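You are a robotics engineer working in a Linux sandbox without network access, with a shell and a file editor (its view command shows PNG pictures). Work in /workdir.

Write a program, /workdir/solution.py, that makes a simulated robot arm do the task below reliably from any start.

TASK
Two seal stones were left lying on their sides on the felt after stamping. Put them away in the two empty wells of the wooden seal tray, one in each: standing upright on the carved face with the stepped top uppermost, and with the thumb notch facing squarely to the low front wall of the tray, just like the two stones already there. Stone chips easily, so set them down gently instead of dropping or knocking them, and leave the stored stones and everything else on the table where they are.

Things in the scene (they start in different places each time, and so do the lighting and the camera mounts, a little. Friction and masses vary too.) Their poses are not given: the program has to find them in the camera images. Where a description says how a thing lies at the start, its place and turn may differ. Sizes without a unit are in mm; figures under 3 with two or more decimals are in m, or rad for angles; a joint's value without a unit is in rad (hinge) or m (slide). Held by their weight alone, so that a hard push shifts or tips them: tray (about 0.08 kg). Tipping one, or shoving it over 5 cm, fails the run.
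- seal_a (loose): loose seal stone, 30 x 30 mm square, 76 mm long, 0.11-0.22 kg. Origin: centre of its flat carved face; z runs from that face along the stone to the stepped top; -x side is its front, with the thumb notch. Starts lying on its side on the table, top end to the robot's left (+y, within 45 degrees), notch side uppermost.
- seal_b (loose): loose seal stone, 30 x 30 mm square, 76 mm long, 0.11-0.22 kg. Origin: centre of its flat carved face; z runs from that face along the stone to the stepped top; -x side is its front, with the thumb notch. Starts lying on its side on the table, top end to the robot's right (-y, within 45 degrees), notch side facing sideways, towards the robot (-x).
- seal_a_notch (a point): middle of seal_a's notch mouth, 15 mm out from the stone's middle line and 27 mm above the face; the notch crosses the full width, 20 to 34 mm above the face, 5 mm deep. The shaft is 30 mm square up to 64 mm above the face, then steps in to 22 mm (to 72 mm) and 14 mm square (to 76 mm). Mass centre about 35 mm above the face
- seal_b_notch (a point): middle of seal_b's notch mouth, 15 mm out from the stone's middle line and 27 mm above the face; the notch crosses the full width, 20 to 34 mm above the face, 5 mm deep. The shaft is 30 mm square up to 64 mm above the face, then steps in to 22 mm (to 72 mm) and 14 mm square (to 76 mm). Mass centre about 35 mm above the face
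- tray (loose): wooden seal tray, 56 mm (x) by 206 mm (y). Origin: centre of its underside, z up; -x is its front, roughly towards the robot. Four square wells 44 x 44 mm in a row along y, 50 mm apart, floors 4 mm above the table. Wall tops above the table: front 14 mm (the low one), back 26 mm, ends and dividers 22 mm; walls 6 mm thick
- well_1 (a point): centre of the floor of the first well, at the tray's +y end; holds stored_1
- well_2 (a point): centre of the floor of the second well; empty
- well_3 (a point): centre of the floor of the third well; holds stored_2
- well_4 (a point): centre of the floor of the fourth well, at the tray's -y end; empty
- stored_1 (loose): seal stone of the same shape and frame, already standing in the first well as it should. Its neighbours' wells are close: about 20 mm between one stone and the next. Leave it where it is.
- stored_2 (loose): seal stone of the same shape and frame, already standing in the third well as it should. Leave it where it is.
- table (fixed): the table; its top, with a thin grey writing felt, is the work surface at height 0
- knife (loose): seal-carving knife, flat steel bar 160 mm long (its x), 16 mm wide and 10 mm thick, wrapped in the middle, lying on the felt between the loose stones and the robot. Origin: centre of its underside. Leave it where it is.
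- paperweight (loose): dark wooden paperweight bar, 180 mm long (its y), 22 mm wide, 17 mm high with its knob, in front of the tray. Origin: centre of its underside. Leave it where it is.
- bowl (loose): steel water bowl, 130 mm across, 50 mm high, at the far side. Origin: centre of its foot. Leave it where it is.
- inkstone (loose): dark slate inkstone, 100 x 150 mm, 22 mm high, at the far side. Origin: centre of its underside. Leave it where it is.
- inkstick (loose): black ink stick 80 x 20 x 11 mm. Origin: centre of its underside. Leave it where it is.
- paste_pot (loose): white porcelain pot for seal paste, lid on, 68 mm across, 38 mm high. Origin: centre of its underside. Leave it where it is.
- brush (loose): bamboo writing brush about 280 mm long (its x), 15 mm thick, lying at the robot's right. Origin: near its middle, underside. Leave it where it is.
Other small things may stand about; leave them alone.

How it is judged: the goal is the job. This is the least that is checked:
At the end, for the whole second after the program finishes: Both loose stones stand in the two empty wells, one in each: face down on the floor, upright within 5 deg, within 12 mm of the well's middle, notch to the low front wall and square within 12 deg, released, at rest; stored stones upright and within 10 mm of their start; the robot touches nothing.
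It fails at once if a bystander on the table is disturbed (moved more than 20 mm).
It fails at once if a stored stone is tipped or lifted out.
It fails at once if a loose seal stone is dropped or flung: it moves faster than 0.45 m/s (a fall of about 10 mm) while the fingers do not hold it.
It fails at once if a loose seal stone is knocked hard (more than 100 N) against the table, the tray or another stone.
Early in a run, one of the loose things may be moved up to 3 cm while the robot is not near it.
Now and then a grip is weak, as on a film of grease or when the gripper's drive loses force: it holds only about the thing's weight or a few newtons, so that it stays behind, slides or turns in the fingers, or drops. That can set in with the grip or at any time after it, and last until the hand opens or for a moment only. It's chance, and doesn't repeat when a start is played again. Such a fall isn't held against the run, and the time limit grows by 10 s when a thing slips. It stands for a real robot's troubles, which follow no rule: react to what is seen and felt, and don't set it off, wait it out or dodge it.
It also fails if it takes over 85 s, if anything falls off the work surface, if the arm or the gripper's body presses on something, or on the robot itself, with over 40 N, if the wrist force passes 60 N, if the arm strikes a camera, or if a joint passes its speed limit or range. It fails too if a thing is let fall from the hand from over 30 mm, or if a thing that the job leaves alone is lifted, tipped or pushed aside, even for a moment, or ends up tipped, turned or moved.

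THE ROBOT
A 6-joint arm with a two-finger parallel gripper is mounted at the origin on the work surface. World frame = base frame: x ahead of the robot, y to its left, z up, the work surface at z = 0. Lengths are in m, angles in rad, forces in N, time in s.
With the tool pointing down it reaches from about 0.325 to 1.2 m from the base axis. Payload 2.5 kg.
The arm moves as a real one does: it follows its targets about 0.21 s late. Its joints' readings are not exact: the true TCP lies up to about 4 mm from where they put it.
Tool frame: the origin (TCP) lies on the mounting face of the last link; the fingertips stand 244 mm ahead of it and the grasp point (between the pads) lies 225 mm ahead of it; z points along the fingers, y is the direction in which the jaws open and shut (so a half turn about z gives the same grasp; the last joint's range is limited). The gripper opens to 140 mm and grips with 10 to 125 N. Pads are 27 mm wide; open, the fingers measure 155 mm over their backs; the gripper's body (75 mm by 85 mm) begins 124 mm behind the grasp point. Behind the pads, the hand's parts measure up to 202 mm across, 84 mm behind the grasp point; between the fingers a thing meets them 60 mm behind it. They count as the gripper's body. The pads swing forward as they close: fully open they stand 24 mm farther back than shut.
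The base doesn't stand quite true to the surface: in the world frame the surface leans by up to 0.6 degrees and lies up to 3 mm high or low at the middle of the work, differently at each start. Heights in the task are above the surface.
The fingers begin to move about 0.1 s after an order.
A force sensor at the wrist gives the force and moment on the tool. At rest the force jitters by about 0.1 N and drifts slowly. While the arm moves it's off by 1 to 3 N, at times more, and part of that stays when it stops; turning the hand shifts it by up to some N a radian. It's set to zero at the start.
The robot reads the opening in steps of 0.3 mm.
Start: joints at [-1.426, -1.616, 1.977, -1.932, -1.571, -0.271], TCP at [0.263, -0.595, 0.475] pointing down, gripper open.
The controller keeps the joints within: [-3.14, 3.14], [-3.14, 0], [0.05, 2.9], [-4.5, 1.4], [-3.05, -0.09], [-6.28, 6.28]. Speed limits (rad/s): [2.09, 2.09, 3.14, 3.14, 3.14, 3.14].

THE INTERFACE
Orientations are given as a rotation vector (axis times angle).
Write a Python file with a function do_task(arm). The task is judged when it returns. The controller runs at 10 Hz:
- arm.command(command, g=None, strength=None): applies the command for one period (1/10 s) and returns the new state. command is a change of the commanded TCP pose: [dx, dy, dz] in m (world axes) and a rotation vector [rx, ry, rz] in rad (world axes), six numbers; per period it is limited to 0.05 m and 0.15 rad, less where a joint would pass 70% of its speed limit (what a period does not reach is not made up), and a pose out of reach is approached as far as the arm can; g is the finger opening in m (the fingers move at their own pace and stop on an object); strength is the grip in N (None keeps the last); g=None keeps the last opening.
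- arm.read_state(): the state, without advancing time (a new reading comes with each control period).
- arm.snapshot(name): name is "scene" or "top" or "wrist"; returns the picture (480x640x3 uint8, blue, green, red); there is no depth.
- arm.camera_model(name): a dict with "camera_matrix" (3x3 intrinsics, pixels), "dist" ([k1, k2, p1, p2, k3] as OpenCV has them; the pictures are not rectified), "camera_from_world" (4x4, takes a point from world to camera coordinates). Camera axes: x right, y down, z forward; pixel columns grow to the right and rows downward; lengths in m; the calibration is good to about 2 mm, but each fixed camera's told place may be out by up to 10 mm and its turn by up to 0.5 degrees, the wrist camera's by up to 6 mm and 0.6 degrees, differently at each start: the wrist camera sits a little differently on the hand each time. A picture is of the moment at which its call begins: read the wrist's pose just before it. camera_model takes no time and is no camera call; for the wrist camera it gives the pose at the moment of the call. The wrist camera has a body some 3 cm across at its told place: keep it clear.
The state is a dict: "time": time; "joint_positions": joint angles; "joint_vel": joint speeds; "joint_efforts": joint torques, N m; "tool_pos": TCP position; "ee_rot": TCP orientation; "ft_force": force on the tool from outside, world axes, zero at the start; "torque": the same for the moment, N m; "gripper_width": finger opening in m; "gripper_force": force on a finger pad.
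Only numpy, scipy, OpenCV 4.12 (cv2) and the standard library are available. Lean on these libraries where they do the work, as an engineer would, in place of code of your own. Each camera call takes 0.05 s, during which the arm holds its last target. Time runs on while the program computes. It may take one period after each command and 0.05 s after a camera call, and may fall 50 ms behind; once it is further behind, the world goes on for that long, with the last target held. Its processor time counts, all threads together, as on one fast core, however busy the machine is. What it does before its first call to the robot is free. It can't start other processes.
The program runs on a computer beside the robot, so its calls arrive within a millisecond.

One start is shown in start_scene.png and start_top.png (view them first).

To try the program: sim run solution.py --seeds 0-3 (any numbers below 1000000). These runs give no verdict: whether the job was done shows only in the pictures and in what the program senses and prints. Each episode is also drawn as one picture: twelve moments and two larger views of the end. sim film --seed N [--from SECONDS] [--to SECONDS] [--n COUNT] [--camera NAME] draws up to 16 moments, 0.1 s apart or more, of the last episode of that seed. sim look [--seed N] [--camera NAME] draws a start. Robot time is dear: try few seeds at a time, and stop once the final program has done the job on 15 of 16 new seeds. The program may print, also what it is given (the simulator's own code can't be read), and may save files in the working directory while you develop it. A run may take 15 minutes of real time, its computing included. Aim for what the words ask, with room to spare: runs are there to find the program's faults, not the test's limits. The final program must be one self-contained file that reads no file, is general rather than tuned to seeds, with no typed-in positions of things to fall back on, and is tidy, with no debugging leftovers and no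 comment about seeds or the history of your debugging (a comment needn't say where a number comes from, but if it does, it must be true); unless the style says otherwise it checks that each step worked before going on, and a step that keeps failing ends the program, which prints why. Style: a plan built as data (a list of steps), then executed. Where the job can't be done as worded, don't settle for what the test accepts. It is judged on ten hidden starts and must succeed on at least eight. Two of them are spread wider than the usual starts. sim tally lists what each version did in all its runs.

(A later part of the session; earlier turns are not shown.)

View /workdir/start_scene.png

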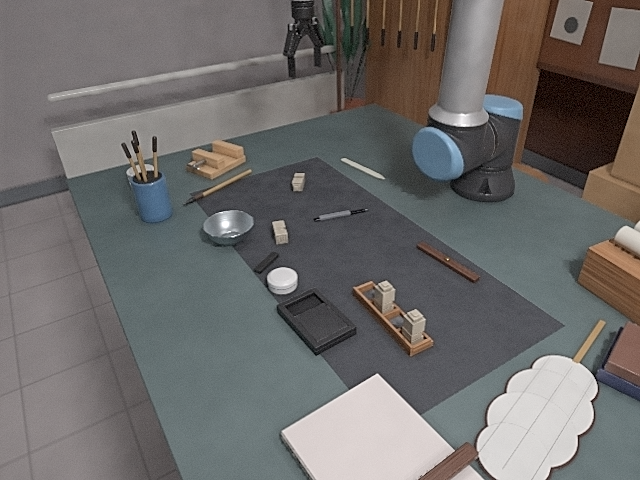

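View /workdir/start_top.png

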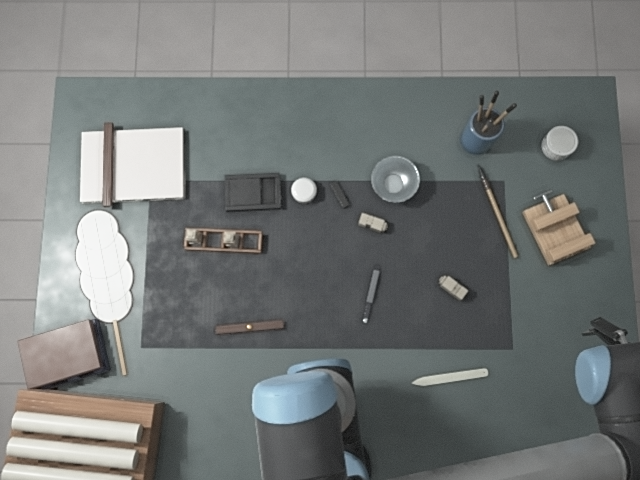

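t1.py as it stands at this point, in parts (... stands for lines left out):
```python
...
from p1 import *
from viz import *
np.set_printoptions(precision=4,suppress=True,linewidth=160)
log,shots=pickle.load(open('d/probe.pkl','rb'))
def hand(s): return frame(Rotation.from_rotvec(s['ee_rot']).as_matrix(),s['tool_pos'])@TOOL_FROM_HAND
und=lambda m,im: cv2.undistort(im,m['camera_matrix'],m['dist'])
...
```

```bash
cd /workdir; python3 - <<'E'
s=open('p1.py').read()
a=s.index('def notch_evidence'); b=s.index('def stone_blobs')
s=s[:a]+'''def notch_evidence(view, pose):
    """For each quarter turn of a stone about its axis, how well the picture shows a notch there.

    Along a plain side the colour runs smoothly past the notch's height; where the notch cuts
    the side, or the corner strip of the next side, it does not.
    """
    across = np.array([-13, -11.7, -7, -2.5, 2.5, 7, 11.7, 13])
    heights = np.array([16, 38, 22.5, 24, 25.5, 27, 28.5, 30, 31.5])
    side = np.stack(np.broadcast_arrays(-15.0, across[:, None], heights), axis=-1) * MM
    evidence = np.zeros(4)
    for k, quarter in enumerate(QUARTER_TURNS):
        points = apply(pose @ quarter, side)
        facing = -(pose @ quarter)[:3, 0] @ unit(view.camera[:3, 3] - points.mean((0, 1)))
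        at = view.project(points).astype(np.float32)
        hidden = cv2.remap(view.hidden, at, None, cv2.INTER_NEAREST, borderValue=1).any(1)
        colour = cv2.remap(view.lab, at, None, cv2.INTER_LINEAR)
        ends, middle = colour[:, :2], colour[:, 2:]
        outside = middle - np.clip(middle, ends.min(1, keepdims=True), ends.max(1, keepdims=True))
        votes = np.clip(np.linalg.norm(outside, axis=2).max(1) / 5 - 1, -1, 1)
        votes *= ~hidden * np.clip(3 * facing - 0.9, 0, 1)
        evidence[k] += votes.sum()
        evidence[(k + 1) % 4] += votes[:2].sum()
        evidence[(k - 1) % 4] += votes[-2:].sum()
    return evidence


'''+s[b:]
s=s.replace("body = slab(36, -43, 43, -124) + slab(36, -43, 43, -160)","body = slab(38, -43, 43, -155) + slab(38, -43, 43, -170)")
s=s.replace("moved = view.sensitivity(edges, pads.middle, np.eye(3))[:, :3] @ shifts.T","moved = np.einsum(\"ij,kj->ik\", view.sensitivity(edges, pads.middle, np.eye(3))[:, :3], shifts)")
s=s.replace('''def locate_pads(''','''class FreeFelt:
    """How much bare felt there is around each place, from the top camera's picture."""

    CELL = 5 * MM
    CORNER = np.array([0.2, -0.8])
    SHAPE = (180, 320)

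    def __init__(self, view, stones):
        light = cv2.GaussianBlur(view.lab[..., 0], (0, 0), 0.8).astype(np.uint8)
        around = np.zeros_like(light)
        for pose in stones:
            around |= cv2.dilate(view.silhouette(STONE.corners, pose), np.ones((17, 17)))
        felt = np.median(view.lab[around > 0], axis=0)
        taken = (cv2.Canny(light, 14, 30, L2gradient=True) > 0) | (view.lab[..., 0] > felt[0] + 70)
        taken = cv2.dilate((taken & (around == 0)).astype(np.uint8), np.ones((3, 3)))
        free = view.map_of(1 - taken, 0, self.CORNER, self.CELL, self.SHAPE)
        self.room = cv2.distanceTransform(free, cv2.DIST_L2, 5) * self.CELL
        cells = np.stack(np.meshgrid(*map(np.arange, self.SHAPE)), axis=-1)
        self.places = self.CORNER + cells * self.CELL

    def best_spot(self, start, goal, keep_off):
        """A roomy spot near `start`, towards `goal`, away from each (point, radius) to keep off."""
        def distance(point):
            return np.linalg.norm(self.places - point[:2], axis=-1)

        room = self.room
        for point, radius in keep_off:
            room = np.minimum(room, distance(point) - radius)
        awkward = np.maximum(np.abs(distance(np.zeros(2)) - 0.62) - 0.1, 0)
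        cost = (distance(start) + 0.3 * distance(goal) + 3 * awkward
                + 4 * np.maximum(90 * MM - room, 0) + 20 * np.maximum(65 * MM - room, 0))
        return self.places[np.unravel_index(cost.argmin(), cost.shape)]


def locate_pads(''')
open('p1.py','w').write(s)
E
cat > p2.py <<'E'


# ---------------------------------------------------------------- the arm

PERIOD = 0.1
JOINT_SPEEDS = np.array([2.09, 2.09, 3.14, 3.14, 3.14, 3.14])
POINTING_DOWN = np.diag([1.0, -1.0, -1.0])
GRIP_FORCE = 25
BUMP_FORCE = 14
TOUCH_FORCE = 3.5
HELD_WIDTHS = (26 * MM, 34 * MM)


def to_vector(hand):
    """A hand pose as position, yaw, pitch and roll; no pitch or roll means pointing down."""
    return np.r_[hand[:3, 3], Rotation.from_matrix(hand[:3, :3] @ POINTING_DOWN).as_euler("ZYX")]


def to_pose(vector):
    return frame(turn("ZYX", vector[3:]) @ POINTING_DOWN, vector[:3])


def tool_path(vectors):
    """TCP positions and rotation matrices for rows of hand vectors."""
    rotations = turn("ZYX", vectors[:, 3:]) @ POINTING_DOWN
    return vectors[:, :3] - rotations @ TOOL_FROM_HAND[:3, 3], rotations


def joint_angles(vectors):
    """Elbow-up inverse kinematics (UR10e link lengths) for rows of hand vectors."""
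    d1, upper, fore, d4, d5, d6 = 0.1807, 0.6127, 0.57155, 0.17415, 0.11985, 0.11655
    positions, rotations = tool_path(vectors)
    x, y, z = rotations.transpose(2, 0, 1)
    wrist = positions - d6 * z
    radius = np.maximum(np.hypot(*wrist[:, :2].T), d4)
    q1 = heading(wrist.T) - np.arcsin(d4 / radius)
    ahead = np.stack([np.cos(q1), np.sin(q1), 0 * q1], axis=1)
    left = np.cross(UP, ahead)
    q5 = -np.arccos(np.clip((z * left).sum(1), -1, 1))
    link = np.cross(left, z) / np.minimum(np.sin(q5), -1e-6)[:, None]
    q6 = np.arctan2((link * y).sum(1), (link * x).sum(1))
    q6 = q1 - vectors[:, 3] + wrap(-q6 - q1 + vectors[:, 3])
    out, up = ((wrist - d5 * link) * ahead).sum(1), (wrist - d5 * link)[:, 2] - d1
    q3 = np.arccos(np.clip((out ** 2 + up ** 2 - upper ** 2 - fore ** 2) / (2 * upper * fore), -1, 1))
    q2 = -np.arctan2(up, out) - np.arctan2(fore * np.sin(q3), upper + fore * np.cos(q3))
    q4 = -np.arctan2(link[:, 2], (link * ahead).sum(1)) - np.pi / 2 - q2 - q3
    return np.stack([q1, q2, q3, q4, q5, q6], axis=1)


def within_reach(vectors):
    """Whether the arm takes all these poses well inside its ranges and clear of its own base."""
    _, q2, q3, _, q5, _ = joint_angles(np.atleast_2d(vectors)).T
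    return bool(np.all((q2 < -0.3) & (q3 > 0.4) & (q3 < 2.68) & (np.abs(q5 + np.pi / 2) < 1.15)))


class Robot:
    """Smooth, force-watched moves of the hand, and pictures tied to its pose."""

    def __init__(self, arm):
        self.arm = arm
        self.state = arm.read_state()
        self.target = to_vector(self.hand)
        self.home = self.hand
        self.holding = False
        self.lenses = {}
        for name in ("top", "wrist"):
            model = arm.camera_model(name)
            intrinsics = np.asarray(model["camera_matrix"])
            self.lenses[name] = intrinsics, cv2.initUndistortRectifyMap(
                intrinsics, np.asarray(model["dist"]), None, intrinsics, (640, 480), cv2.CV_32FC1)
        self.mount = np.linalg.inv(arm.camera_model("wrist")["camera_from_world"] @ self.hand)

    @property
    def hand(self):
        rotation = Rotation.from_rotvec(self.state["ee_rot"]).as_matrix()
        return frame(rotation, self.state["tool_pos"]) @ TOOL_FROM_HAND

    @property
    def width(self):
        return self.state["gripper_width"]

    def picture(self, name, camera):
        intrinsics, maps = self.lenses[name]
        image = cv2.remap(self.arm.snapshot(name), *maps, cv2.INTER_LINEAR,
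                          borderMode=cv2.BORDER_REPLICATE)
        return View(image, intrinsics, camera)

    def overview(self):
        return self.picture("top", np.linalg.inv(self.arm.camera_model("top")["camera_from_world"]))

    def look(self):
        self.state = self.arm.read_state()
        view = self.picture("wrist", self.hand @ self.mount)
        view.hide(hand_parts(self.width), self.hand, 2)
        return view

    def tick(self, vector=None, opening=None):
        """One control period."""
        vector = self.target if vector is None else vector
        positions, rotations = tool_path(np.array([self.target, vector]))
        spin = Rotation.from_matrix(rotations[1] @ rotations[0].T).as_rotvec()
        self.state = self.arm.command([*(positions[1] - positions[0]), *spin], opening, GRIP_FORCE)
        self.target = vector

    def stop(self, pose):
        """Take the target back to a pose the hand has actually been at."""
        vector = to_vector(pose)
        vector[3] = self.target[3] + wrap(vector[3] - self.target[3])
        for _ in range(5):
            gap = vector - self.target
            share = 1 / max(1, np.linalg.norm(gap[:3]) / 0.025, np.linalg.norm(gap[3:]) / 0.09)
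            self.tick(self.target + share * gap)
            if share == 1:
                return

    def route(self, poses):
        """Finely spaced hand vectors through the poses, turning the last joint within its range."""
        corners = [self.target]
        for pose in poses:
            vector = to_vector(pose)
            swing = wrap(vector[3] - corners[-1][3])
            vector[3] = corners[-1][3] + swing
            last_joint = joint_angles(vector[None])[0, 5]
            if abs(last_joint) > 5.8 and abs(swing) > 25 * DEG:
                vector[3] += 2 * np.pi * np.sign(last_joint)
            corners.append(vector)
        return np.vstack([np.linspace(a, b, 16) for a, b in zip(corners, corners[1:])])

    @staticmethod
    def timing(route, speed):
        """Time at each point of a route, as fast as the speed and the controller's limits allow."""
        positions, rotations = tool_path(route)
        spins = Rotation.from_matrix(rotations[1:] @ rotations[:-1].transpose(0, 2, 1)).magnitude()
        steps = np.max([np.linalg.norm(np.diff(route[:, :3], axis=0), axis=1) / speed,
                        np.linalg.norm(np.diff(positions, axis=0), axis=1) / 0.44, spins / 1.35,
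                        (np.abs(np.diff(joint_angles(route), axis=0)) / JOINT_SPEEDS).max(1) / 0.58],
                       axis=0)
        return np.r_[0, np.cumsum(steps + 1e-9)]

    def move(self, *poses, speed=0.35, opening=None, within=1 * MM):
        """Move through the poses, rounding the corners, until the hand is `within` of the last."""
        route = self.route(poses)
        if not within_reach(route[-1]):
            raise StepFailed("the hand cannot reach the pose it needs")
        times = self.timing(route, speed)
        count = int(np.ceil(times[-1] / PERIOD))
        ramp = int(np.clip(count // 2, 2, 4))
        moments = np.arange(1 - ramp, count + ramp + 1) / count * times[-1]
        path = np.stack([np.interp(moments, times, column) for column in route.T], axis=1)
        path = uniform_filter1d(path, ramp, axis=0, mode="nearest")[ramp - (ramp - 1) // 2:][:count + ramp - 1]
        baseline = self.state["ft_force"]
        for index in range(len(path) + 10):
            before = self.hand
            self.tick(path[min(index, len(path) - 1)], opening)
            if np.linalg.norm(self.state["ft_force"] - baseline) > BUMP_FORCE:
                self.stop(before)
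                raise StepFailed("the hand met something")
            if self.holding and self.width < HELD_WIDTHS[0]:
                self.holding = False
                self.stop(self.hand)
                raise StepFailed("the stone left the fingers")
            distance, angle = difference(self.hand, poses[-1])
            if index >= len(path) - 1 and distance + 0.1 * angle < within:
                return
        self.target = to_vector(self.hand) + np.r_[0, 0, 0, path[-1, 3] - wrap(path[-1, 3]), 0, 0]
        raise StepFailed("the arm did not follow")

    def touch_down(self, depth):
        """Creep down by at most `depth`; returns whether the wrist felt a support."""
        forces = [self.state["ft_force"][2]]
        bottom = self.target[2] - depth
        while self.hand[2, 3] > bottom + 0.3 * MM and len(forces) < depth / MM + 10:
            self.tick(self.target - np.r_[0, 0, min(1.3 * MM, self.target[2] - bottom), 0, 0, 0])
            if self.state["ft_force"][2] - np.median(forces) > TOUCH_FORCE:
                self.stop(self.hand)
                return True
            forces.append(self.state["ft_force"][2])
        return False

    def set_fingers(self, opening):
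        """Order an opening and wait until the fingers have stopped."""
        self.tick(opening=opening)
        for _ in range(15):
            before = self.width
            self.tick()
            if abs(self.width - opening) < 1 * MM or abs(self.width - before) < 0.5 * MM:
                return

    def grip(self):
        self.set_fingers(0.0)
        self.holding = HELD_WIDTHS[0] < self.width < HELD_WIDTHS[1]
        if not self.holding:
            raise StepFailed(f"the fingers closed to {self.width / MM:.0f} mm, not on a stone's sides")

    def release(self, opening):
        self.holding = False
        self.set_fingers(opening)


# ---------------------------------------------------------------- the job

SIDE_GRIP_ALONG = 44 * MM     # grasp point's distance from the carved face, for a lying stone
TOP_GRIP_ALONG = 55 * MM      # the same for a standing one
TIP_CLEARANCE = 4.5 * MM      # of the fingertips above what a lying stone rests on
PICK_TILTS = np.array([40, 32, 24]) * DEG
NARROW, WIDE = 44 * MM, 76 * MM
STANDING_LEAN = 25 * DEG
CARRY_HEIGHT = 48 * MM
HOVER = 7 * MM                # where the creep towards a support begins
GOOD_FIT = 0.62
NOTCH_MARGIN = 1.5


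@dataclass
class Stone:
    """What is known of one loose stone."""

    well: int
    pose: np.ndarray = None
    in_hand: np.ndarray = None
    lost: bool = False
    seated: bool = False
    notch_votes: np.ndarray = None

    @property
    def middle(self):
        return apply(self.pose, STONE.middle)

    @property
    def standing(self):
        return lean(self.pose) < STANDING_LEAN

    @property
    def notch_known(self):
        return self.notch_votes[0] - self.notch_votes[1:].max() > NOTCH_MARGIN

    def update(self, view, pose):
        """Take a fitted pose, turned so that the notch is where all pictures so far put it."""
        self.notch_votes = self.notch_votes + notch_evidence(view, pose)
        best = int(self.notch_votes.argmax())
        self.notch_votes = np.roll(self.notch_votes, -best)
        self.pose = pose @ QUARTER_TURNS[best]

    def nearest_turn(self, pose):
        """Of the four poses with the same outline, the one most like the last known."""
        return min((pose @ quarter for quarter in QUARTER_TURNS),
                   key=lambda turned: difference(turned, self.pose)[1])


def backed_off(hand, distance):
    return hand @ shift(z=-distance)


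def at_height(pose, height):
    return shift(z=height - pose[2, 3]) @ pose


def top_grasp(pose):
    """Hand pose along a standing stone's axis, jaws on its front and back, camera on its left."""
    return pose @ frame(turn("z", np.pi / 2) @ POINTING_DOWN, (0, 0, TOP_GRIP_ALONG))


def side_grasp(pose, tilt):
    """Hand pose on a lying stone's flanks, leaning over its top end, camera uppermost."""
    axis = pose[:3, 2]
    jaws = min(pose[:3, 0], pose[:3, 1], key=lambda side: abs(side[2]))
    jaws = jaws * np.sign(np.cross(UP, axis) @ jaws)
    upper = np.cross(axis, jaws)
    slant = max(lean(pose) - tilt, 0)
    ahead = -axis * np.cos(slant) - upper * np.sin(slant)
    rise = (tip_reach(30 * MM) * np.sin(slant) + 13.5 * np.cos(slant) - 15) * MM + TIP_CLEARANCE
    return frame(np.column_stack([np.cross(jaws, ahead), jaws, ahead]),
                 apply(pose, (0, 0, SIDE_GRIP_ALONG)) + upper * rise)


def levelled(pose, tilt):
    """The pose turned the short way, about its middle, until its axis leans by `tilt`."""
    spin = Rotation.from_rotvec(unit(np.cross(UP, pose[:3, 2]) + 1e-9) * (tilt - lean(pose)))
    middle = apply(pose, STONE.middle)
    return frame(spin.as_matrix(), middle) @ frame(position=-middle) @ pose


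class Job:
    """The steps of the job. Each checks its own result and raises StepFailed if it is wrong."""

    def __init__(self, arm):
        self.robot = Robot(arm)
        self.stones = [Stone(well=2), Stone(well=4)]
        self.tray = None
        self.felt = None
        self.floor_points = []
        self.pad_views = []

    # What is known of the table

    def filled_wells(self):
        return [*STORED_WELLS, *(stone.well for stone in self.stones if stone.seated)]

    def stored_poses(self):
        return [self.tray @ WELLS[well] for well in self.filled_wells()]

    def others(self, stone):
        return [other for other in self.stones if other is not stone and not other.seated]

    def floor(self, point):
        """Height of the felt, as last measured near a point."""
        near = [(np.linalg.norm(known[:2] - point[:2]), known[2]) for known in self.floor_points]
        return min(near)[1] if near else 0.0

    def near_tray(self, point, margin):
        return bool(np.all(np.abs(apply(np.linalg.inv(self.tray), point)[:2])
                           < TRAY.high.max(0)[:2] + margin))

    def clear_of_stored(self, hand):
        """Whether the hand, camera included, keeps off the stones in the tray."""
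        stations = [(0, 0, 25), (0, -45, 40), (0, -85, 60), (0, -135, 60), (65, -205, 25)]
        for pose, (x, z, radius) in itertools.product(self.stored_poses(), stations):
            point = apply(np.linalg.inv(pose) @ hand, (x * MM, 0, z * MM))
            point[2] -= np.clip(point[2], 0, 64 * MM)
            if np.linalg.norm(point) < (radius + 25) * MM:
                return False
        return True

    def grasp_for(self, stone):
        if stone.standing:
            return top_grasp(stone.pose)
        grasps = [side_grasp(stone.pose, tilt) for tilt in PICK_TILTS]
        reachable = [grasp for grasp in grasps
                     if within_reach([to_vector(grasp), to_vector(backed_off(grasp, 110 * MM))])]
        if not reachable:
            raise StepFailed("no grasp of the stone is within reach")
        return next(filter(self.clear_of_stored, reachable), reachable[-1])

    def travel(self, goal, opening):
        """Take the empty hand to a pose, passing above everything on the felt."""
        robot = self.robot
        if difference(robot.hand, goal)[0] < 50 * MM and difference(robot.hand, goal)[1] < 30 * DEG:
            return robot.move(goal, opening=opening, within=2 * MM)
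        start, end = (at_height(pose, max(pose[2, 3], 140 * MM)) for pose in (robot.hand, goal))
        poses = [start, end, goal]
        if not within_reach(robot.route(poses)):
            poses.insert(1, to_pose(to_vector(end) * (1, 1, 1, 1, 0, 0)))
        robot.move(*poses, speed=0.4, opening=opening, within=2 * MM)

    # Looking

    def see_tray(self, view, search):
        """Measure the tray; with `search`, allow for its having been moved."""
        guess, yaw = self.tray, heading(self.tray[:3, 0])
        if search:
            guess = match_tray(view, guess[:3, 3], 56 * MM, 2 * MM, yaw + np.arange(-15, 16, 3) * DEG,
                               self.floor(guess[:3, 3]), self.filled_wells())
        uncovered = view.hidden.copy()
        for well in self.filled_wells():
            view.hide(STONE.corners, guess @ WELLS[well], 6)
        spread = RESTING * (1, 1, 1, 0.4, 0.4, 1) if search else RESTING / (10, 10, 4, 4, 4, 30)
        fit = refine(view, TRAY, guess, spread, view.wood, reach=(7 if search else 4) * MM)
        view.hidden = uncovered
        if fit.score > GOOD_FIT:
            self.tray = fit.pose
        return fit.score > GOOD_FIT

    def stones_in(self, view, near, radius, leans, spread):
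        """Well-fitting loose stones within `radius` of a point, nearest first."""
        floor = self.floor(near)
        found = []
        for blob, centre in stone_blobs(view):
            if np.linalg.norm(view.on_plane(centre, floor + 25 * MM)[:2] - near[:2]) > radius:
                continue
            fit = fit_blob(view, blob, centre, floor, leans, spread)
            middle = apply(fit.pose, STONE.middle)
            stored = any(np.linalg.norm(middle[:2] - pose[:2, 3]) < 28 * MM for pose in self.stored_poses())
            if fit.score > GOOD_FIT and not stored and shown_share(view, fit.pose) > 0.6:
                found.append(fit)
        return sorted(found, key=lambda fit: np.linalg.norm(apply(fit.pose, STONE.middle) - near))

    def see_resting(self, stone):
        """Measure a stone lying or standing about where it is thought to be; returns how far off."""
        view, expected = self.robot.look(), stone.pose
        flat = min(lean(expected), abs(lean(expected) - np.pi / 2)) < 4 * DEG
        spread = RESTING if flat else ANYHOW
        fit = refine(view, STONE, expected, spread, view.stone)
        if fit.score < 0.8:
            found = self.stones_in(view, stone.middle, 75 * MM, [lean(expected)], spread)
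            fit = max([fit, *found[:1]], key=lambda each: each.score)
        if fit.score < GOOD_FIT:
            stone.lost = True
            raise StepFailed("the stone is not where it should be")
        stone.update(view, stone.nearest_turn(fit.pose))
        if flat and not self.near_tray(stone.middle, 10 * MM):
            self.floor_points = [point for point in self.floor_points
                                 if np.linalg.norm(point[:2] - stone.middle[:2]) > 50 * MM]
            self.floor_points.append(np.r_[stone.middle[:2], STONE.lowest(stone.pose)])
        return difference(stone.pose, expected)

    def see_held(self, stone):
        """Measure the stone in the fingers; returns the view and whether it has slipped."""
        view, hand = self.robot.look(), self.robot.hand
        before = stone.in_hand
        fit = refine(view, STONE, hand @ before, GRIPPED, view.stone, hand[:3, :3], reach=6 * MM)
        if fit.score < 0.75:
            guesses = [hand @ frame(turn("y", pitch * DEG), (x * MM, 0, z * MM)) @ before
                       for pitch in range(-60, 61, 12) for x in (-10, 0, 10) for z in (0, 8, 16, 24, 32)]
            window = view.silhouette(STONE.corners * 3 - STONE.middle * 2, hand @ before)
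            other = best_stone_fit(view, guesses, view.stone & window & (1 - view.hidden), GRIPPED,
                                   hand[:3, :3], tries=4)
            fit = max(fit, other, key=lambda each: each.score)
        if fit.score < 0.5:
            raise StepFailed("the stone cannot be made out in the fingers")
        stone.update(view, fit.pose)
        stone.in_hand = np.linalg.inv(hand) @ stone.pose
        slid = np.linalg.norm(apply(stone.in_hand, STONE.middle) - apply(before, STONE.middle))
        swung = np.arccos(np.clip(stone.in_hand[:3, 2] @ before[:3, 2], -1, 1))
        return view, slid > 5 * MM or swung > 6 * DEG

    def search(self, stone):
        """Look from above for a stone that got away: where it was last, then with the top camera."""
        robot = self.robot
        for attempt in range(2):
            yaw = to_vector(robot.hand)[3]
            self.travel(to_pose([*stone.middle[:2], 0.17, yaw, 0, 0]) @ shift(x=-25 * MM), FULLY_OPEN)
            view = robot.look()
            if self.near_tray(stone.middle, 100 * MM):
                self.see_tray(view, search=True)
                for pose in self.stored_poses():
                    view.hide(STONE.corners, pose, 3)
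            for leans, spread, needed in (((0, 90), RESTING * (1, 1, 2, 1, 1, 1), 0.8),
                                          ((0, 20, 45, 70, 90), ANYHOW, GOOD_FIT)):
                found = [fit for fit in self.stones_in(view, stone.middle, 0.3, np.array(leans) * DEG, spread)
                         if fit.score > needed and not self.is_another(stone, fit.pose)]
                if found:
                    stone.notch_votes, stone.lost = np.zeros(4), False
                    return stone.update(view, stone.nearest_turn(found[0].pose))
            if attempt == 0:
                self.travel(robot.home, FULLY_OPEN)
                seen = [fit.pose for fit in self.stones_in(robot.overview(), stone.middle, 0.6,
                                                           (0, np.pi / 2), RESTING)
                        if not self.is_another(stone, fit.pose)]
                stone.pose = seen[0] if seen else self.tray
        raise StepFailed("the stone is nowhere to be seen")

    def is_another(self, stone, pose):
        return any(np.linalg.norm(apply(pose, STONE.middle) - other.middle) < 45 * MM
                   and abs(pose[:3, 2] @ other.pose[:3, 2]) > 0.9 for other in self.others(stone))

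    def read_notch(self, stone):
        """Look at a standing stone from a slant, across a corner, until its notch is certain."""
        start = to_vector(self.robot.hand)[3]
        yaws = heading(stone.pose[:3, 0]) + np.array([45, 135, 225, 315]) * DEG
        for yaw in sorted(yaws, key=lambda each: abs(wrap(each - start))):
            hand = backed_off(to_pose([*stone.middle, yaw, 30 * DEG, 0]), 110 * MM)
            if not stone.notch_known and within_reach(to_vector(hand)):
                self.travel(hand, FULLY_OPEN)
                self.see_resting(stone)
        if not stone.notch_known:
            raise StepFailed("the stone's notch cannot be made out")

    def fault_in_well(self, stone):
        """What is wrong with the way the stone stands in its well, if anything."""
        pose = np.linalg.inv(self.tray @ WELLS[stone.well]) @ stone.pose
        faults = {"is outside its well": np.abs(pose[:2, 3]).max() > 8.5 * MM,
                  "is not on the well's floor": abs(pose[2, 3]) > 7 * MM,
                  "leans": lean(pose) > 5 * DEG,
                  "does not face the front": abs(heading(pose[:3, 0])) > 6 * DEG}
        return next((fault for fault, present in faults.items() if present), None)

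    # Handling

    def take(self, stone, standoff):
        """Look once more from close by, close the fingers on the stone and lift it a little."""
        robot = self.robot
        for _ in range(3):
            robot.move(backed_off(self.grasp_for(stone), standoff), speed=0.25, opening=WIDE)
            distance, angle = self.see_resting(stone)
            if distance < 10 * MM and angle < 10 * DEG:
                break
        else:
            raise StepFailed("the stone's place does not settle")
        grasp = self.grasp_for(stone)
        robot.move(backed_off(grasp, standoff - 5 * MM), backed_off(grasp, 12 * MM), speed=0.12,
                   opening=NARROW, within=20 * MM)
        robot.move(grasp, speed=0.05)
        stone.in_hand = np.linalg.inv(robot.hand) @ stone.pose
        robot.grip()
        robot.move(shift(z=22 * MM) @ grasp, speed=0.08, within=2 * MM)
        if self.see_held(stone)[1]:
            raise StepFailed("the stone slipped as it was lifted")

    def hand_for(self, stone, pose):
        return pose @ np.linalg.inv(stone.in_hand)

    def spot_for(self, stone):
        keep_off = [(other.middle, 40 * MM) for other in self.others(stone)]
        keep_off += [(pose[:3, 3], 70 * MM) for pose in self.stored_poses()]
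        spot = self.felt.best_spot(stone.middle, (self.tray @ WELLS[4])[:3, 3], keep_off)
        return np.r_[spot, self.floor(spot)]

    def set_down(self, stone, floor):
        """Lower the held stone until something carries it."""
        robot = self.robot
        for _ in range(3):
            gap = STONE.lowest(robot.hand @ stone.in_hand) - floor
            if gap > HOVER + 4 * MM:
                robot.move(shift(z=HOVER - gap) @ robot.hand, speed=0.06, within=2 * MM)
            room = apply(robot.hand, hand_parts(robot.width).reshape(-1, 3))[:, 2].min() - floor
            felt = robot.touch_down(min(HOVER + 7 * MM, room - 2 * MM))
            stone.pose = robot.hand @ stone.in_hand
            # In a weak grip the stone gives way before the wrist feels anything.
            if felt or (self.see_held(stone)[1] and abs(STONE.lowest(stone.pose) - floor) < HOVER):
                return
        raise StepFailed("no support was felt under the stone")

    def recover(self, stone):
        """After a failed step: lay down what is held, free the hand and forget the stone's place."""
        robot = self.robot
        stone.lost, stone.seated = True, False
        if robot.holding:
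            try:
                self.see_held(stone)
                floor = self.floor(stone.middle)
                if self.near_tray(stone.middle, 20 * MM) and STONE.lowest(stone.pose) > floor + 8 * MM:
                    self.carry_to(stone, frame(stone.pose[:3, :3], self.spot_for(stone)))
                    self.see_held(stone)
                    floor = self.floor(stone.middle)
                self.settle_on(stone, 0 if lean(stone.pose) < 45 * DEG else np.pi / 2, floor)
                stone.lost = False
            except StepFailed as failure:
                print(f"while laying the stone down: {failure}")
                if robot.holding:
                    robot.touch_down(robot.hand[2, 3] - self.floor(stone.middle) - 28 * MM)
        elif stone.in_hand is not None:
            stone.pose = robot.hand @ stone.in_hand
        stone.in_hand = None
        robot.release(max(robot.width, NARROW))
        robot.move(shift(z=max(125 * MM - robot.hand[2, 3], 0)) @ robot.hand, speed=0.2, within=20 * MM)

    def settle_on(self, stone, tilt, floor):
        """Bring the held stone's lean to `tilt`, following any turning in the fingers; set it down."""
        robot = self.robot
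        for _ in range(3):
            if abs(lean(stone.pose) - tilt) < 3 * DEG:
                break
            pose = levelled(stone.pose, tilt)
            hand = self.hand_for(stone, shift(z=floor + 12 * MM - STONE.lowest(pose)) @ pose)
            if not within_reach(to_vector(hand)) or -hand[2, 2] < np.cos(68 * DEG):
                break
            robot.move(at_height(robot.hand, max(hand[2, 3], robot.hand[2, 3]) + 8 * MM), hand, speed=0.1)
            self.see_held(stone)
        self.set_down(stone, floor)

    def carry_to(self, stone, pose):
        """Carry the upright stone to above a pose: low, unless a stored stone is in the way."""
        robot = self.robot
        line = np.linspace(stone.middle[:2], pose[:2, 3], 30)
        blocked = any(np.linalg.norm(line - stored[:2, 3], axis=1).min() < 60 * MM
                      for stored in self.stored_poses())
        height = self.floor(pose[:3, 3]) + (105 * MM if blocked else CARRY_HEIGHT)
        goal = self.hand_for(stone, at_height(pose, height))
        start = at_height(robot.hand, goal[2, 3])
        if blocked:
            robot.move(start, speed=0.15, within=10 * MM)
        robot.move(start, goal, speed=0.25)

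    # The plan's steps

    def calibrate(self):
        """Correct the wrist camera's place on the hand from how it sees the open pads."""
        robot = self.robot
        if self.pad_views:
            robot.move(shift(0.1, 0.12) @ robot.hand)
        self.pad_views = self.pad_views[-2:] + [robot.picture("wrist", robot.mount)]
        fit = locate_pads(self.pad_views)
        if fit.score < 0.45:
            raise StepFailed("the finger pads cannot be made out")
        robot.mount = np.linalg.inv(fit.pose) @ robot.mount

    def survey(self):
        """Find the tray, both loose stones and the free felt with the top camera."""
        view = self.robot.overview()
        ahead = np.array([0.62, 0.0, 0.0])
        self.tray = match_tray(view, ahead, 0.45, 4 * MM, np.arange(-60, 61, 5) * DEG, 0, STORED_WELLS)
        found = self.stones_in(view, ahead, 0.55, [np.pi / 2], RESTING)
        if len(found) < 2:
            raise StepFailed(f"{len(found)} loose stones seen instead of 2")
        poses = [fit.pose for fit in sorted(found, key=lambda fit: -fit.score)[:2]]
        poses.sort(key=lambda pose: np.linalg.norm(apply(pose, STONE.middle) - self.tray[:3, 3]))
        for stone, pose in zip(self.stones, poses):
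            stone.pose, stone.notch_votes = pose, np.zeros(4)
        self.felt = FreeFelt(view, poses)

    def find(self, stone):
        """Bring the hand before the stone and measure it with the wrist camera."""
        if stone.lost:
            self.search(stone)
        for _ in range(3):
            if stone.standing:
                self.read_notch(stone)
            self.travel(backed_off(self.grasp_for(stone), 110 * MM), WIDE)
            distance, angle = self.see_resting(stone)
            if distance < 60 * MM and angle < 30 * DEG:
                stone.seated = self.fault_in_well(stone) is None
                return
        raise StepFailed("the stone's place does not settle")

    def pick_up(self, stone):
        self.take(stone, 50 * MM)

    def stand_up(self, stone):
        """Turn the stone upright on the way to a free spot, set it down and let go."""
        robot = self.robot
        spot = self.spot_for(stone)
        upright = levelled(stone.pose, 0)[:3, :3]
        options = []
        for yaw in np.arange(-80, 81, 20) * DEG:
            hand = self.hand_for(stone, frame(turn("z", yaw) @ upright, spot + UP * 10 * MM))
            high = max(spot[2] + 92 * MM, robot.hand[2, 3] + 25 * MM)
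            first, last = robot.route([hand])[[0, -1]]
            poses = [at_height(robot.hand, high - 20 * MM),
                     at_height(to_pose(0.7 * first + 0.3 * last), high),
                     at_height(to_pose(0.25 * first + 0.75 * last), high),
                     shift(z=22 * MM) @ hand, hand]
            route = robot.route(poses)
            if within_reach(route) and all(self.clear_of_stored(pose) for pose in poses[2:]):
                options.append((robot.timing(route, 0.25)[-1], yaw, poses))
        if not options:
            raise StepFailed("there is no way to stand the stone up from here")
        robot.move(*min(options)[2], speed=0.25)
        self.see_held(stone)
        self.settle_on(stone, 0, spot[2])
        robot.release(WIDE)
        stone.in_hand = None
        if not stone.standing:
            raise StepFailed("the stone did not come upright")
        stone.pose = levelled(stone.pose, 0)
        upright_hand = to_pose([*stone.middle[:2], stone.pose[2, 3] + 85 * MM, robot.target[3], 0, 0])
        if difference(upright_hand, top_grasp(stone.pose))[1] > 30 * DEG:
            robot.move(to_pose((to_vector(robot.hand) + to_vector(upright_hand)) / 2), within=np.inf)

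    def grip_from_above(self, stone):
        if not stone.notch_known:
            raise StepFailed("the stone's notch has not been made out")
        self.take(stone, 52 * MM)

    def bring_to_well(self, stone):
        """Measure the tray from beyond its open end, then go round the stored stone to the well."""
        robot = self.robot
        self.carry_to(stone, self.tray @ shift(y=-140 * MM))
        view, _ = self.see_held(stone)
        view.hide(STONE.corners, stone.pose, 4)
        if not self.see_tray(view, search=True):
            raise StepFailed("the tray is not where it should be")
        well = self.tray @ WELLS[stone.well] @ shift(z=38 * MM)
        routes = [[well]]
        if stone.well != 4:
            routes = [[well @ shift(side, -105 * MM), well @ shift(side, 0), well @ shift(side * 0.8, 0), well]
                      for side in (-58 * MM, 58 * MM)]
        routes = [[self.hand_for(stone, pose) for pose in route] for route in routes]
        robot.move(*next((route for route in routes if within_reach(robot.route(route))), routes[-1]),
                   speed=0.16)

    def seat(self, stone):
        """Line the stone up over its well, lower it to the floor and let go."""
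        robot = self.robot
        for _ in range(3):
            view, _ = self.see_held(stone)
            view.hide(STONE.corners, stone.pose, 4)
            self.see_tray(view, search=False)
            well = self.tray @ WELLS[stone.well]
            if lean(np.linalg.inv(well) @ stone.pose) > 20 * DEG:
                raise StepFailed("the stone has turned in the fingers")
            above = well @ shift(z=32 * MM)
            offset = np.linalg.norm((stone.pose - well)[:2, 3])
            if offset < 3 * MM and difference(stone.pose, well)[1] < 3 * DEG:
                break
            robot.move(self.hand_for(stone, above), speed=0.08)
        robot.move(self.hand_for(stone, well @ shift(z=26 * MM)),
                   self.hand_for(stone, well @ shift(z=HOVER)), speed=0.06, within=2 * MM)
        self.set_down(stone, well[2, 3])
        if stone.pose[2, 3] - well[2, 3] > HOVER:
            raise StepFailed("the stone met something above the well's floor")
        robot.release(NARROW)
        stone.in_hand = None

    def check_seated(self, stone):
        """Lift the hand off and see how the stone stands."""
        robot = self.robot
        robot.move(shift(z=60 * MM) @ robot.hand, speed=0.15, within=20 * MM)
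        robot.move(shift(z=15 * MM) @ to_pose(robot.target), opening=110 * MM, within=2 * MM)
        view = robot.look()
        fit = refine(view, STONE, stone.pose, ANYHOW / (1, 1, 4, 3, 3, 1), view.stone)
        stone.pose = fit.pose
        view.hide(STONE.corners, stone.pose, 4)
        self.see_tray(view, search=False)
        fault = "cannot be made out" if fit.score < GOOD_FIT else self.fault_in_well(stone)
        if fault:
            raise StepFailed(f"the stone {fault}")
        stone.seated = True

    def withdraw(self):
        self.robot.move(at_height(self.robot.hand, 0.17))


# ---------------------------------------------------------------- the plan

Step = namedtuple("Step", "name action stone needed", defaults=(None, lambda stone: True))
MAX_FAILURES = 4


def make_plan(job):
    def lying(stone):
        return not stone.seated and not stone.standing

    def loose(stone):
        return not stone.seated

    plan = [Step("calibrate the wrist camera", job.calibrate), Step("survey the table", job.survey)]
    for stone in job.stones:
        plan += [Step("find the stone", job.find, stone),
                 Step("pick it up", job.pick_up, stone, lying),
                 Step("stand it on the felt", job.stand_up, stone, lying),
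                 Step("grip it from above", job.grip_from_above, stone, loose),
                 Step("bring it to its well", job.bring_to_well, stone, loose),
                 Step("lower it in", job.seat, stone, loose),
                 Step("check how it stands", job.check_seated, stone, loose)]
    return plan + [Step("withdraw", job.withdraw)]


def execute(plan, job):
    """Run the plan. When a step fails with a stone, start on that stone again from where it is."""
    failures = [0] * len(plan)
    index = 0
    while index < len(plan):
        step = plan[index]
        label = step.name if step.stone is None else f"well {step.stone.well}: {step.name}"
        try:
            if step.stone is None:
                step.action()
            elif step.needed(step.stone):
                step.action(step.stone)
            index += 1
        except StepFailed as failure:
            print(f"{job.robot.state['time']:.1f} s, {label}: {failure}")
            failures[index] += 1
            hopeless = failures[index] >= MAX_FAILURES
            if step.stone is not None:
                try:
                    job.recover(step.stone)
                except StepFailed as trouble:
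                    print(f"while freeing the hand: {trouble}")
                index = next(i for i, first in enumerate(plan) if first.stone is step.stone)
            if hopeless:
                print(f"Stopped: '{label}' keeps failing: {failure}")
                return
    print(f"Both stones stand in their wells ({job.robot.state['time']:.1f} s).")


def do_task(arm):
    job = Job(arm)
    execute(make_plan(job), job)
E
python3 - <<'E'
s=open('/workdir/p1.py').read()
s=s.replace('''def best_stone_fit(''','''def shown_share(view, pose):
    """How much of a stone is inside the picture and not behind the hand."""
    facing = STONE.seen_from(apply(np.linalg.inv(pose), view.camera[:3, 3]))
    return len(view.edges(STONE, pose).local) / facing.sum()


def best_stone_fit(''')
s=s.replace('''    view = views[0]
    view.lab = np.dstack([each.lab[..., 0] for each in views])''','''    view = copy.copy(views[0])
    view.lab = np.dstack([views[k % len(views)].lab[..., 0] for k in range(3)])''').replace("import itertools","import copy\nimport itertools")
open('/workdir/solution.py','w').write(s+open('/workdir/p2.py').read())
E
rm p1.py p2.py; sed -i 's/p1/solution/g' t1.py; python3 t1.py | grep -v ^top; cat > t2.py <<'E'
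import pickle,time,solution as S
from solution import *
from viz import *
np.set_printoptions(precision=3,suppress=True,linewidth=160)
log,shots=pickle.load(open('d/probe.pkl','rb'))
def hand(s): return frame(Rotation.from_rotvec(s['ee_rot']).as_matrix(),s['tool_pos'])@TOOL_FROM_HAND
for p,R,s in log[::25]: print(joint_angles(to_vector(hand(s))[None])-s['joint_positions'])
d=[.1807,0,0,.17415,.11985,.11655];a=[0,-.6127,-.57155,0,0,0];al=[np.pi/2,0,0,np.pi/2,-np.pi/2,0]
def fk(q):
    T=np.diag([-1.,-1,1,1])
    for i in range(6):
        c,s,ca,sa=np.cos(q[i]),np.sin(q[i]),np.cos(al[i]),np.sin(al[i])
        T=T@np.array([[c,-s*ca,s*sa,a[i]*c],[s,c*ca,-c*sa,a[i]*s],[0,sa,ca,d[i]],[0,0,0,1]])
    return T@frame(turn('z',-np.pi/2))@TOOL_FROM_HAND
for v in ([.6,.1,.05,1,.7,0],[.5,-.3,.05,-4,-.8,.1]):
    v=np.array(v);q=joint_angles(v[None])[0];print(q,difference(fk(q),to_pose(v)))
for ramp in (2,3,4):
    count=6;m=np.clip(np.arange(1 - ramp, count + ramp + 1) / count,0,1);print(uniform_filter1d(m, ramp, axis=0, mode="nearest")[ramp - (ramp - 1) // 2:][:count + ramp - 1])
m=shots[1][2];out=[]
class J(Job):
    def __init__(s,v):
        s.stones=[Stone(2),Stone(4)];s.floor_points=[]
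        s.robot=type('R',(),{'overview':lambda _:v})()
for i in range(2,32):
    im=cv2.imread(f'pics/look_{i}.png');v=View(im,m['camera_matrix'],np.linalg.inv(m['camera_from_world']));j=J(v)
    t=time.process_time()
    try: j.survey()
    except StepFailed as e: print(i,e);continue
    t=time.process_time()-t
    print(i,j.tray[:2,3],round(heading(j.tray[:3,0])/DEG),[(s.middle[:2],round(heading(s.pose[:3,2])/DEG)) for s in j.stones],np.array([f.score for f in j.stones_in(v,np.array([.62,0,0]),.55,[np.pi/2],RESTING)]),round(t,2))
    o=im.copy()
    for p in v.project(np.c_[j.felt.places[j.felt.room<.003],np.zeros((j.felt.room<.003).sum())]): cv2.circle(o,tuple(p.astype(int)),0,(255,0,0),-1)
    for p in v.edges(TRAY,j.tray).pixels[::3]: cv2.circle(o,tuple(p.astype(int)),0,(0,255,0),-1)
    for s in j.stones:
        cv2.circle(o,tuple(v.project(j.spot_for(s)).astype(int)),4,(0,0,255),-1)
        cv2.arrowedLine(o,tuple(v.project(s.pose[:3,3]).astype(int)),tuple(v.project(apply(s.pose,(0,0,.1))).astype(int)),(0,200,255),1);s.seated=True
    out.append(o[130:390,120:560])
cv2.imwrite('m.png',sheet(out[:24],4))
E
python3 t2.py
```

View /workdir/m.png

```text
[-0.0032 -0.0034 -0.0031] [ 0.0392  0.032  -0.1804] 0.8273941 0.324627588
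[-0.0029 -0.0035 -0.0029] [-0.1376  0.0069  0.2117] 0.5812868 0.1419298899999999
[-0.0032 -0.0032 -0.003 ] [-0.0129  0.0088 -0.065 ] 0.8052242 0.13506925800000014
[-0.0031 -0.0036 -0.0028] [ 0.1347  0.0959 -0.2578] 0.7879566 0.16211718000000008
[[-0.0028 -0.9801 -0.1985  0.0686]
 [ 1.     -0.003   0.0008  0.0072]
 [-0.0013 -0.1985  0.9801 -0.2019]
 [ 0.      0.      0.      1.    ]]
[0.45  0.226 0.   ] 15.000000000000002 0.2269590800000003
[237.849  135.2819] [ 0.614  -0.1805  0.0072] [0.1267 0.9919 0.0096] 0.98 [8. 2. 0. 2.] 0.06442022700000027
[634.9269 194.4869] [ 0.5353 -0.4872  0.0156] [0.9981 0.0614 0.0001] 0.94 [ 0.      0.     -1.5324 -2.2648] 0.05547133300000029
[ 14.7579 230.0785] [0.5322 0.028  0.0143] [ 0.4849  0.8746 -0.0042] 0.77 [0.4418 0.     0.     0.6627] 0.06405704699999992
[310.8186  16.2441] [0.6981 0.0489 0.0013] [-0.0029  0.0068  1.    ] 0.27 [0. 0. 0. 0.] 0.06760585799999985
[580.0814 146.3642] [ 0.6043 -0.2016  0.0069] [0.123  0.9924 0.0076] 0.9 [0. 2. 8. 2.] 0.06940301199999999
[303.5359 226.6018] [0.5611 0.086  0.0091] [-0.477  -0.8789 -0.0007] 0.91 [-2.5764  2.      0.     -1.1645] 0.071841665
[44.4551  9.4372] [0.7214 0.4093 0.0153] [ 0.0104  0.9999 -0.001 ] 0.58 [ 0. -2. -2.  0.] 0.06144862900000003
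[579.1586  15.8389] [0.7024 0.0585 0.0149] [ 0.5352 -0.8447  0.0016] 0.39 [ 0.      0.     -1.7412 -1.7412] 0.06542681700000008
[546.2862 224.8599] [0.5609 0.0846 0.0094] [-0.4721 -0.8815  0.0013] 0.96 [-0.7897  2.      0.     -0.3691] 0.07495943800000049
[274.8044 365.9086] [ 0.438   0.2817 -0.0002] [-0.0047  0.0055  1.    ] 0.74 [ 0.     -0.3077 -0.7207  0.    ] 0.06450323699999938
tray [0.46  0.208 0.   ] [ 0.4547  0.209  -0.0037] 12.46219642711143 0.8587725120432237 0.07857354400000016
[567.3274   7.1176] [0.7824 0.4253 0.0133] [-0.999  -0.0444  0.0002] 0.7 [ 0.     -1.9913 -1.9913  0.    ] 0.06993486599999965
[157.8299 187.2504] [ 0.4392  0.2814 -0.0022] [-0.0236 -0.007   0.9997] 0.82 [ 0.     -0.0226 -0.0921 -0.0273] 0.0762241140000004
tray [0.458 0.21  0.   ] [ 0.455   0.2082 -0.0036] 12.449336155239147 0.8648811837499456 0.08838837700000024
[125.4614 197.2926] [ 0.4386  0.2815 -0.0027] [-0.021  -0.0053  0.9998] 0.81 [ 0.     -0.3035 -1.2085 -0.2974] 0.07811666499999959
[175.8452 351.8145] [0.4644 0.1667 0.0088] [-0.9094 -0.4158  0.0029] 0.42 [0.     0.4993 0.9919 2.    ] 0.0775952000000002
tray [0.46 0.21 0.  ] [ 0.4551  0.2086 -0.0036] 12.473875397740422 0.85278500522886 0.08537950200000033
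[[-0.    -0.001 -0.     0.002  0.    -0.   ]]
[[-0.    -0.002 -0.     0.002 -0.    -0.   ]]
[[-0.    -0.002 -0.     0.002 -0.    -0.   ]]
[[-0.    -0.001 -0.     0.002 -0.    -0.   ]]
[[-0.    -0.002 -0.     0.002 -0.    -0.   ]]
[ 0.15  -1.198  1.929 -1.795 -2.076 -0.716] (np.float64(1.6939998869943826e-16), 2.4497602683295945e-16)
[-0.806 -1.103  1.772 -1.437 -1.633  3.178] (np.float64(1.3877787807814457e-17), 2.5007004605388546e-16)
[0.083 0.25  0.417 0.583 0.75  0.917 1.   ]
[0.056 0.167 0.333 0.5   0.667 0.833 0.944 1.   ]
[0.042 0.125 0.25  0.417 0.583 0.75  0.875 0.958 1.   ]
2 [0.45  0.226] 15 [(array([0.538, 0.071]), -121), (array([ 0.612, -0.125]), 83)] [0.886 0.9   0.633] 0.74
3 [0.386 0.31 ] -15 [(array([0.632, 0.058]), 70), (array([ 0.443, -0.365]), -126)] [0.963 0.902] 0.62
4 [0.574 0.31 ] 0 [(array([0.448, 0.068]), -124), (array([ 0.442, -0.318]), 100)] [0.859 0.925] 0.61
5 [0.518 0.398] -20 [(array([0.531, 0.089]), -76), (array([ 0.613, -0.251]), 64)] [0.887 0.929] 0.59
6 [0.47  0.382] -10 [(array([0.57 , 0.113]), 97), (array([ 0.547, -0.238]), -132)] [0.921 0.782 0.624] 0.62
7 [0.442 0.326] -10 [(array([0.47 , 0.076]), 107), (array([ 0.495, -0.234]), -103)] [0.962 0.909] 0.54
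8 [0.578 0.242] -15 [(array([0.592, 0.007]), -77), (array([ 0.557, -0.282]), 97)] [0.912 0.921] 0.65
9 [0.494 0.278] 0 [(array([0.567, 0.09 ]), -87), (array([ 0.552, -0.34 ]), 57)] [0.909 0.905] 0.39
10 [0.554 0.278] 5 [(array([0.522, 0.103]), 100), (array([ 0.377, -0.317]), -119)] [0.933 0.905] 0.42
11 [0.522 0.418] -15 [(array([0.611, 0.099]), -81), (array([ 0.59, -0.19]), 100)] [0.843 0.879] 0.35
12 [0.394 0.406] -20 [(array([0.443, 0.042]), -113), (array([ 0.464, -0.346]), 64)] [0.941 0.876] 0.39
13 [0.55  0.386] -15 [(array([0.607, 0.195]), 58), (array([ 0.424, -0.2  ]), -101)] [0.942 0.911] 0.6
14 [0.47  0.414] -10 [(array([ 0.534, -0.076]), 54), (array([ 0.47 , -0.197]), -119)] [0.953 0.855] 0.37
15 [0.65  0.258] 5 [(array([ 0.551, -0.072]), 30), (array([ 0.509, -0.218]), 75)] [0.856 0.894] 0.6
16 [0.53  0.254] -20 [(array([0.598, 0.038]), -49), (array([ 0.623, -0.128]), 102)] [0.933 0.878] 0.5
17 [0.53  0.382] -15 [(array([ 0.553, -0.048]), 74), (array([ 0.369, -0.298]), -120)] [0.909 0.904] 0.42
18 [0.478 0.186] -10 [(array([ 0.447, -0.085]), -136), (array([ 0.396, -0.291]), 17)] [0.942 0.953] 0.44
19 [0.586 0.33 ] -20 [(array([ 0.599, -0.001]), -102), (array([ 0.7  , -0.136]), 68)] [0.901 0.821 0.658] 0.38
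20 [0.386 0.382] -15 [(array([ 0.564, -0.092]), -85), (array([ 0.412, -0.312]), 45)] [0.891 0.918] 0.42
21 [0.482 0.442] 0 [(array([0.489, 0.067]), 87), (array([ 0.515, -0.356]), -148)] [0.945 0.819] 0.58
22 [0.462 0.278] -15 [(array([0.594, 0.084]), 94), (array([ 0.42 , -0.378]), -132)] [0.915 0.9  ] 0.53
23 [0.562 0.386] 0 [(array([ 0.447, -0.079]), -89), (array([ 0.5 , -0.26]), 74)] [0.953 0.891] 0.55
24 [0.466 0.39 ] -15 [(array([0.525, 0.008]), 56), (array([ 0.435, -0.19 ]), -97)] [0.952 0.929] 0.61
25 [0.462 0.382] -5 [(array([ 0.436, -0.013]), 79), (array([ 0.459, -0.268]), -131)] [0.946 0.886] 0.55
26 [0.406 0.334] -5 [(array([ 0.64 , -0.073]), -126), (array([ 0.447, -0.235]), 64)] [0.815 0.883] 0.54
27 [0.602 0.186] 0 [(array([ 0.654, -0.022]), -70), (array([ 0.569, -0.299]), 55)] [0.858 0.917] 0.54
28 [0.502 0.298] -10 [(array([0.699, 0.005]), 72), (array([ 0.577, -0.241]), -109)] [0.918 0.901] 0.54
29 [0.586 0.298] -20 [(array([0.622, 0.026]), 54), (array([ 0.425, -0.32 ]), -116)] [0.932 0.932] 0.56
30 [0.394 0.43 ] -10 [(array([ 0.457, -0.077]), -87), (array([ 0.532, -0.243]), 39)] [0.934 0.931] 0.33
31 [0.478 0.346] 0 [(array([0.437, 0.114]), 83), (array([ 0.618, -0.193]), -50)] [0.905 0.955] 0.57
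```

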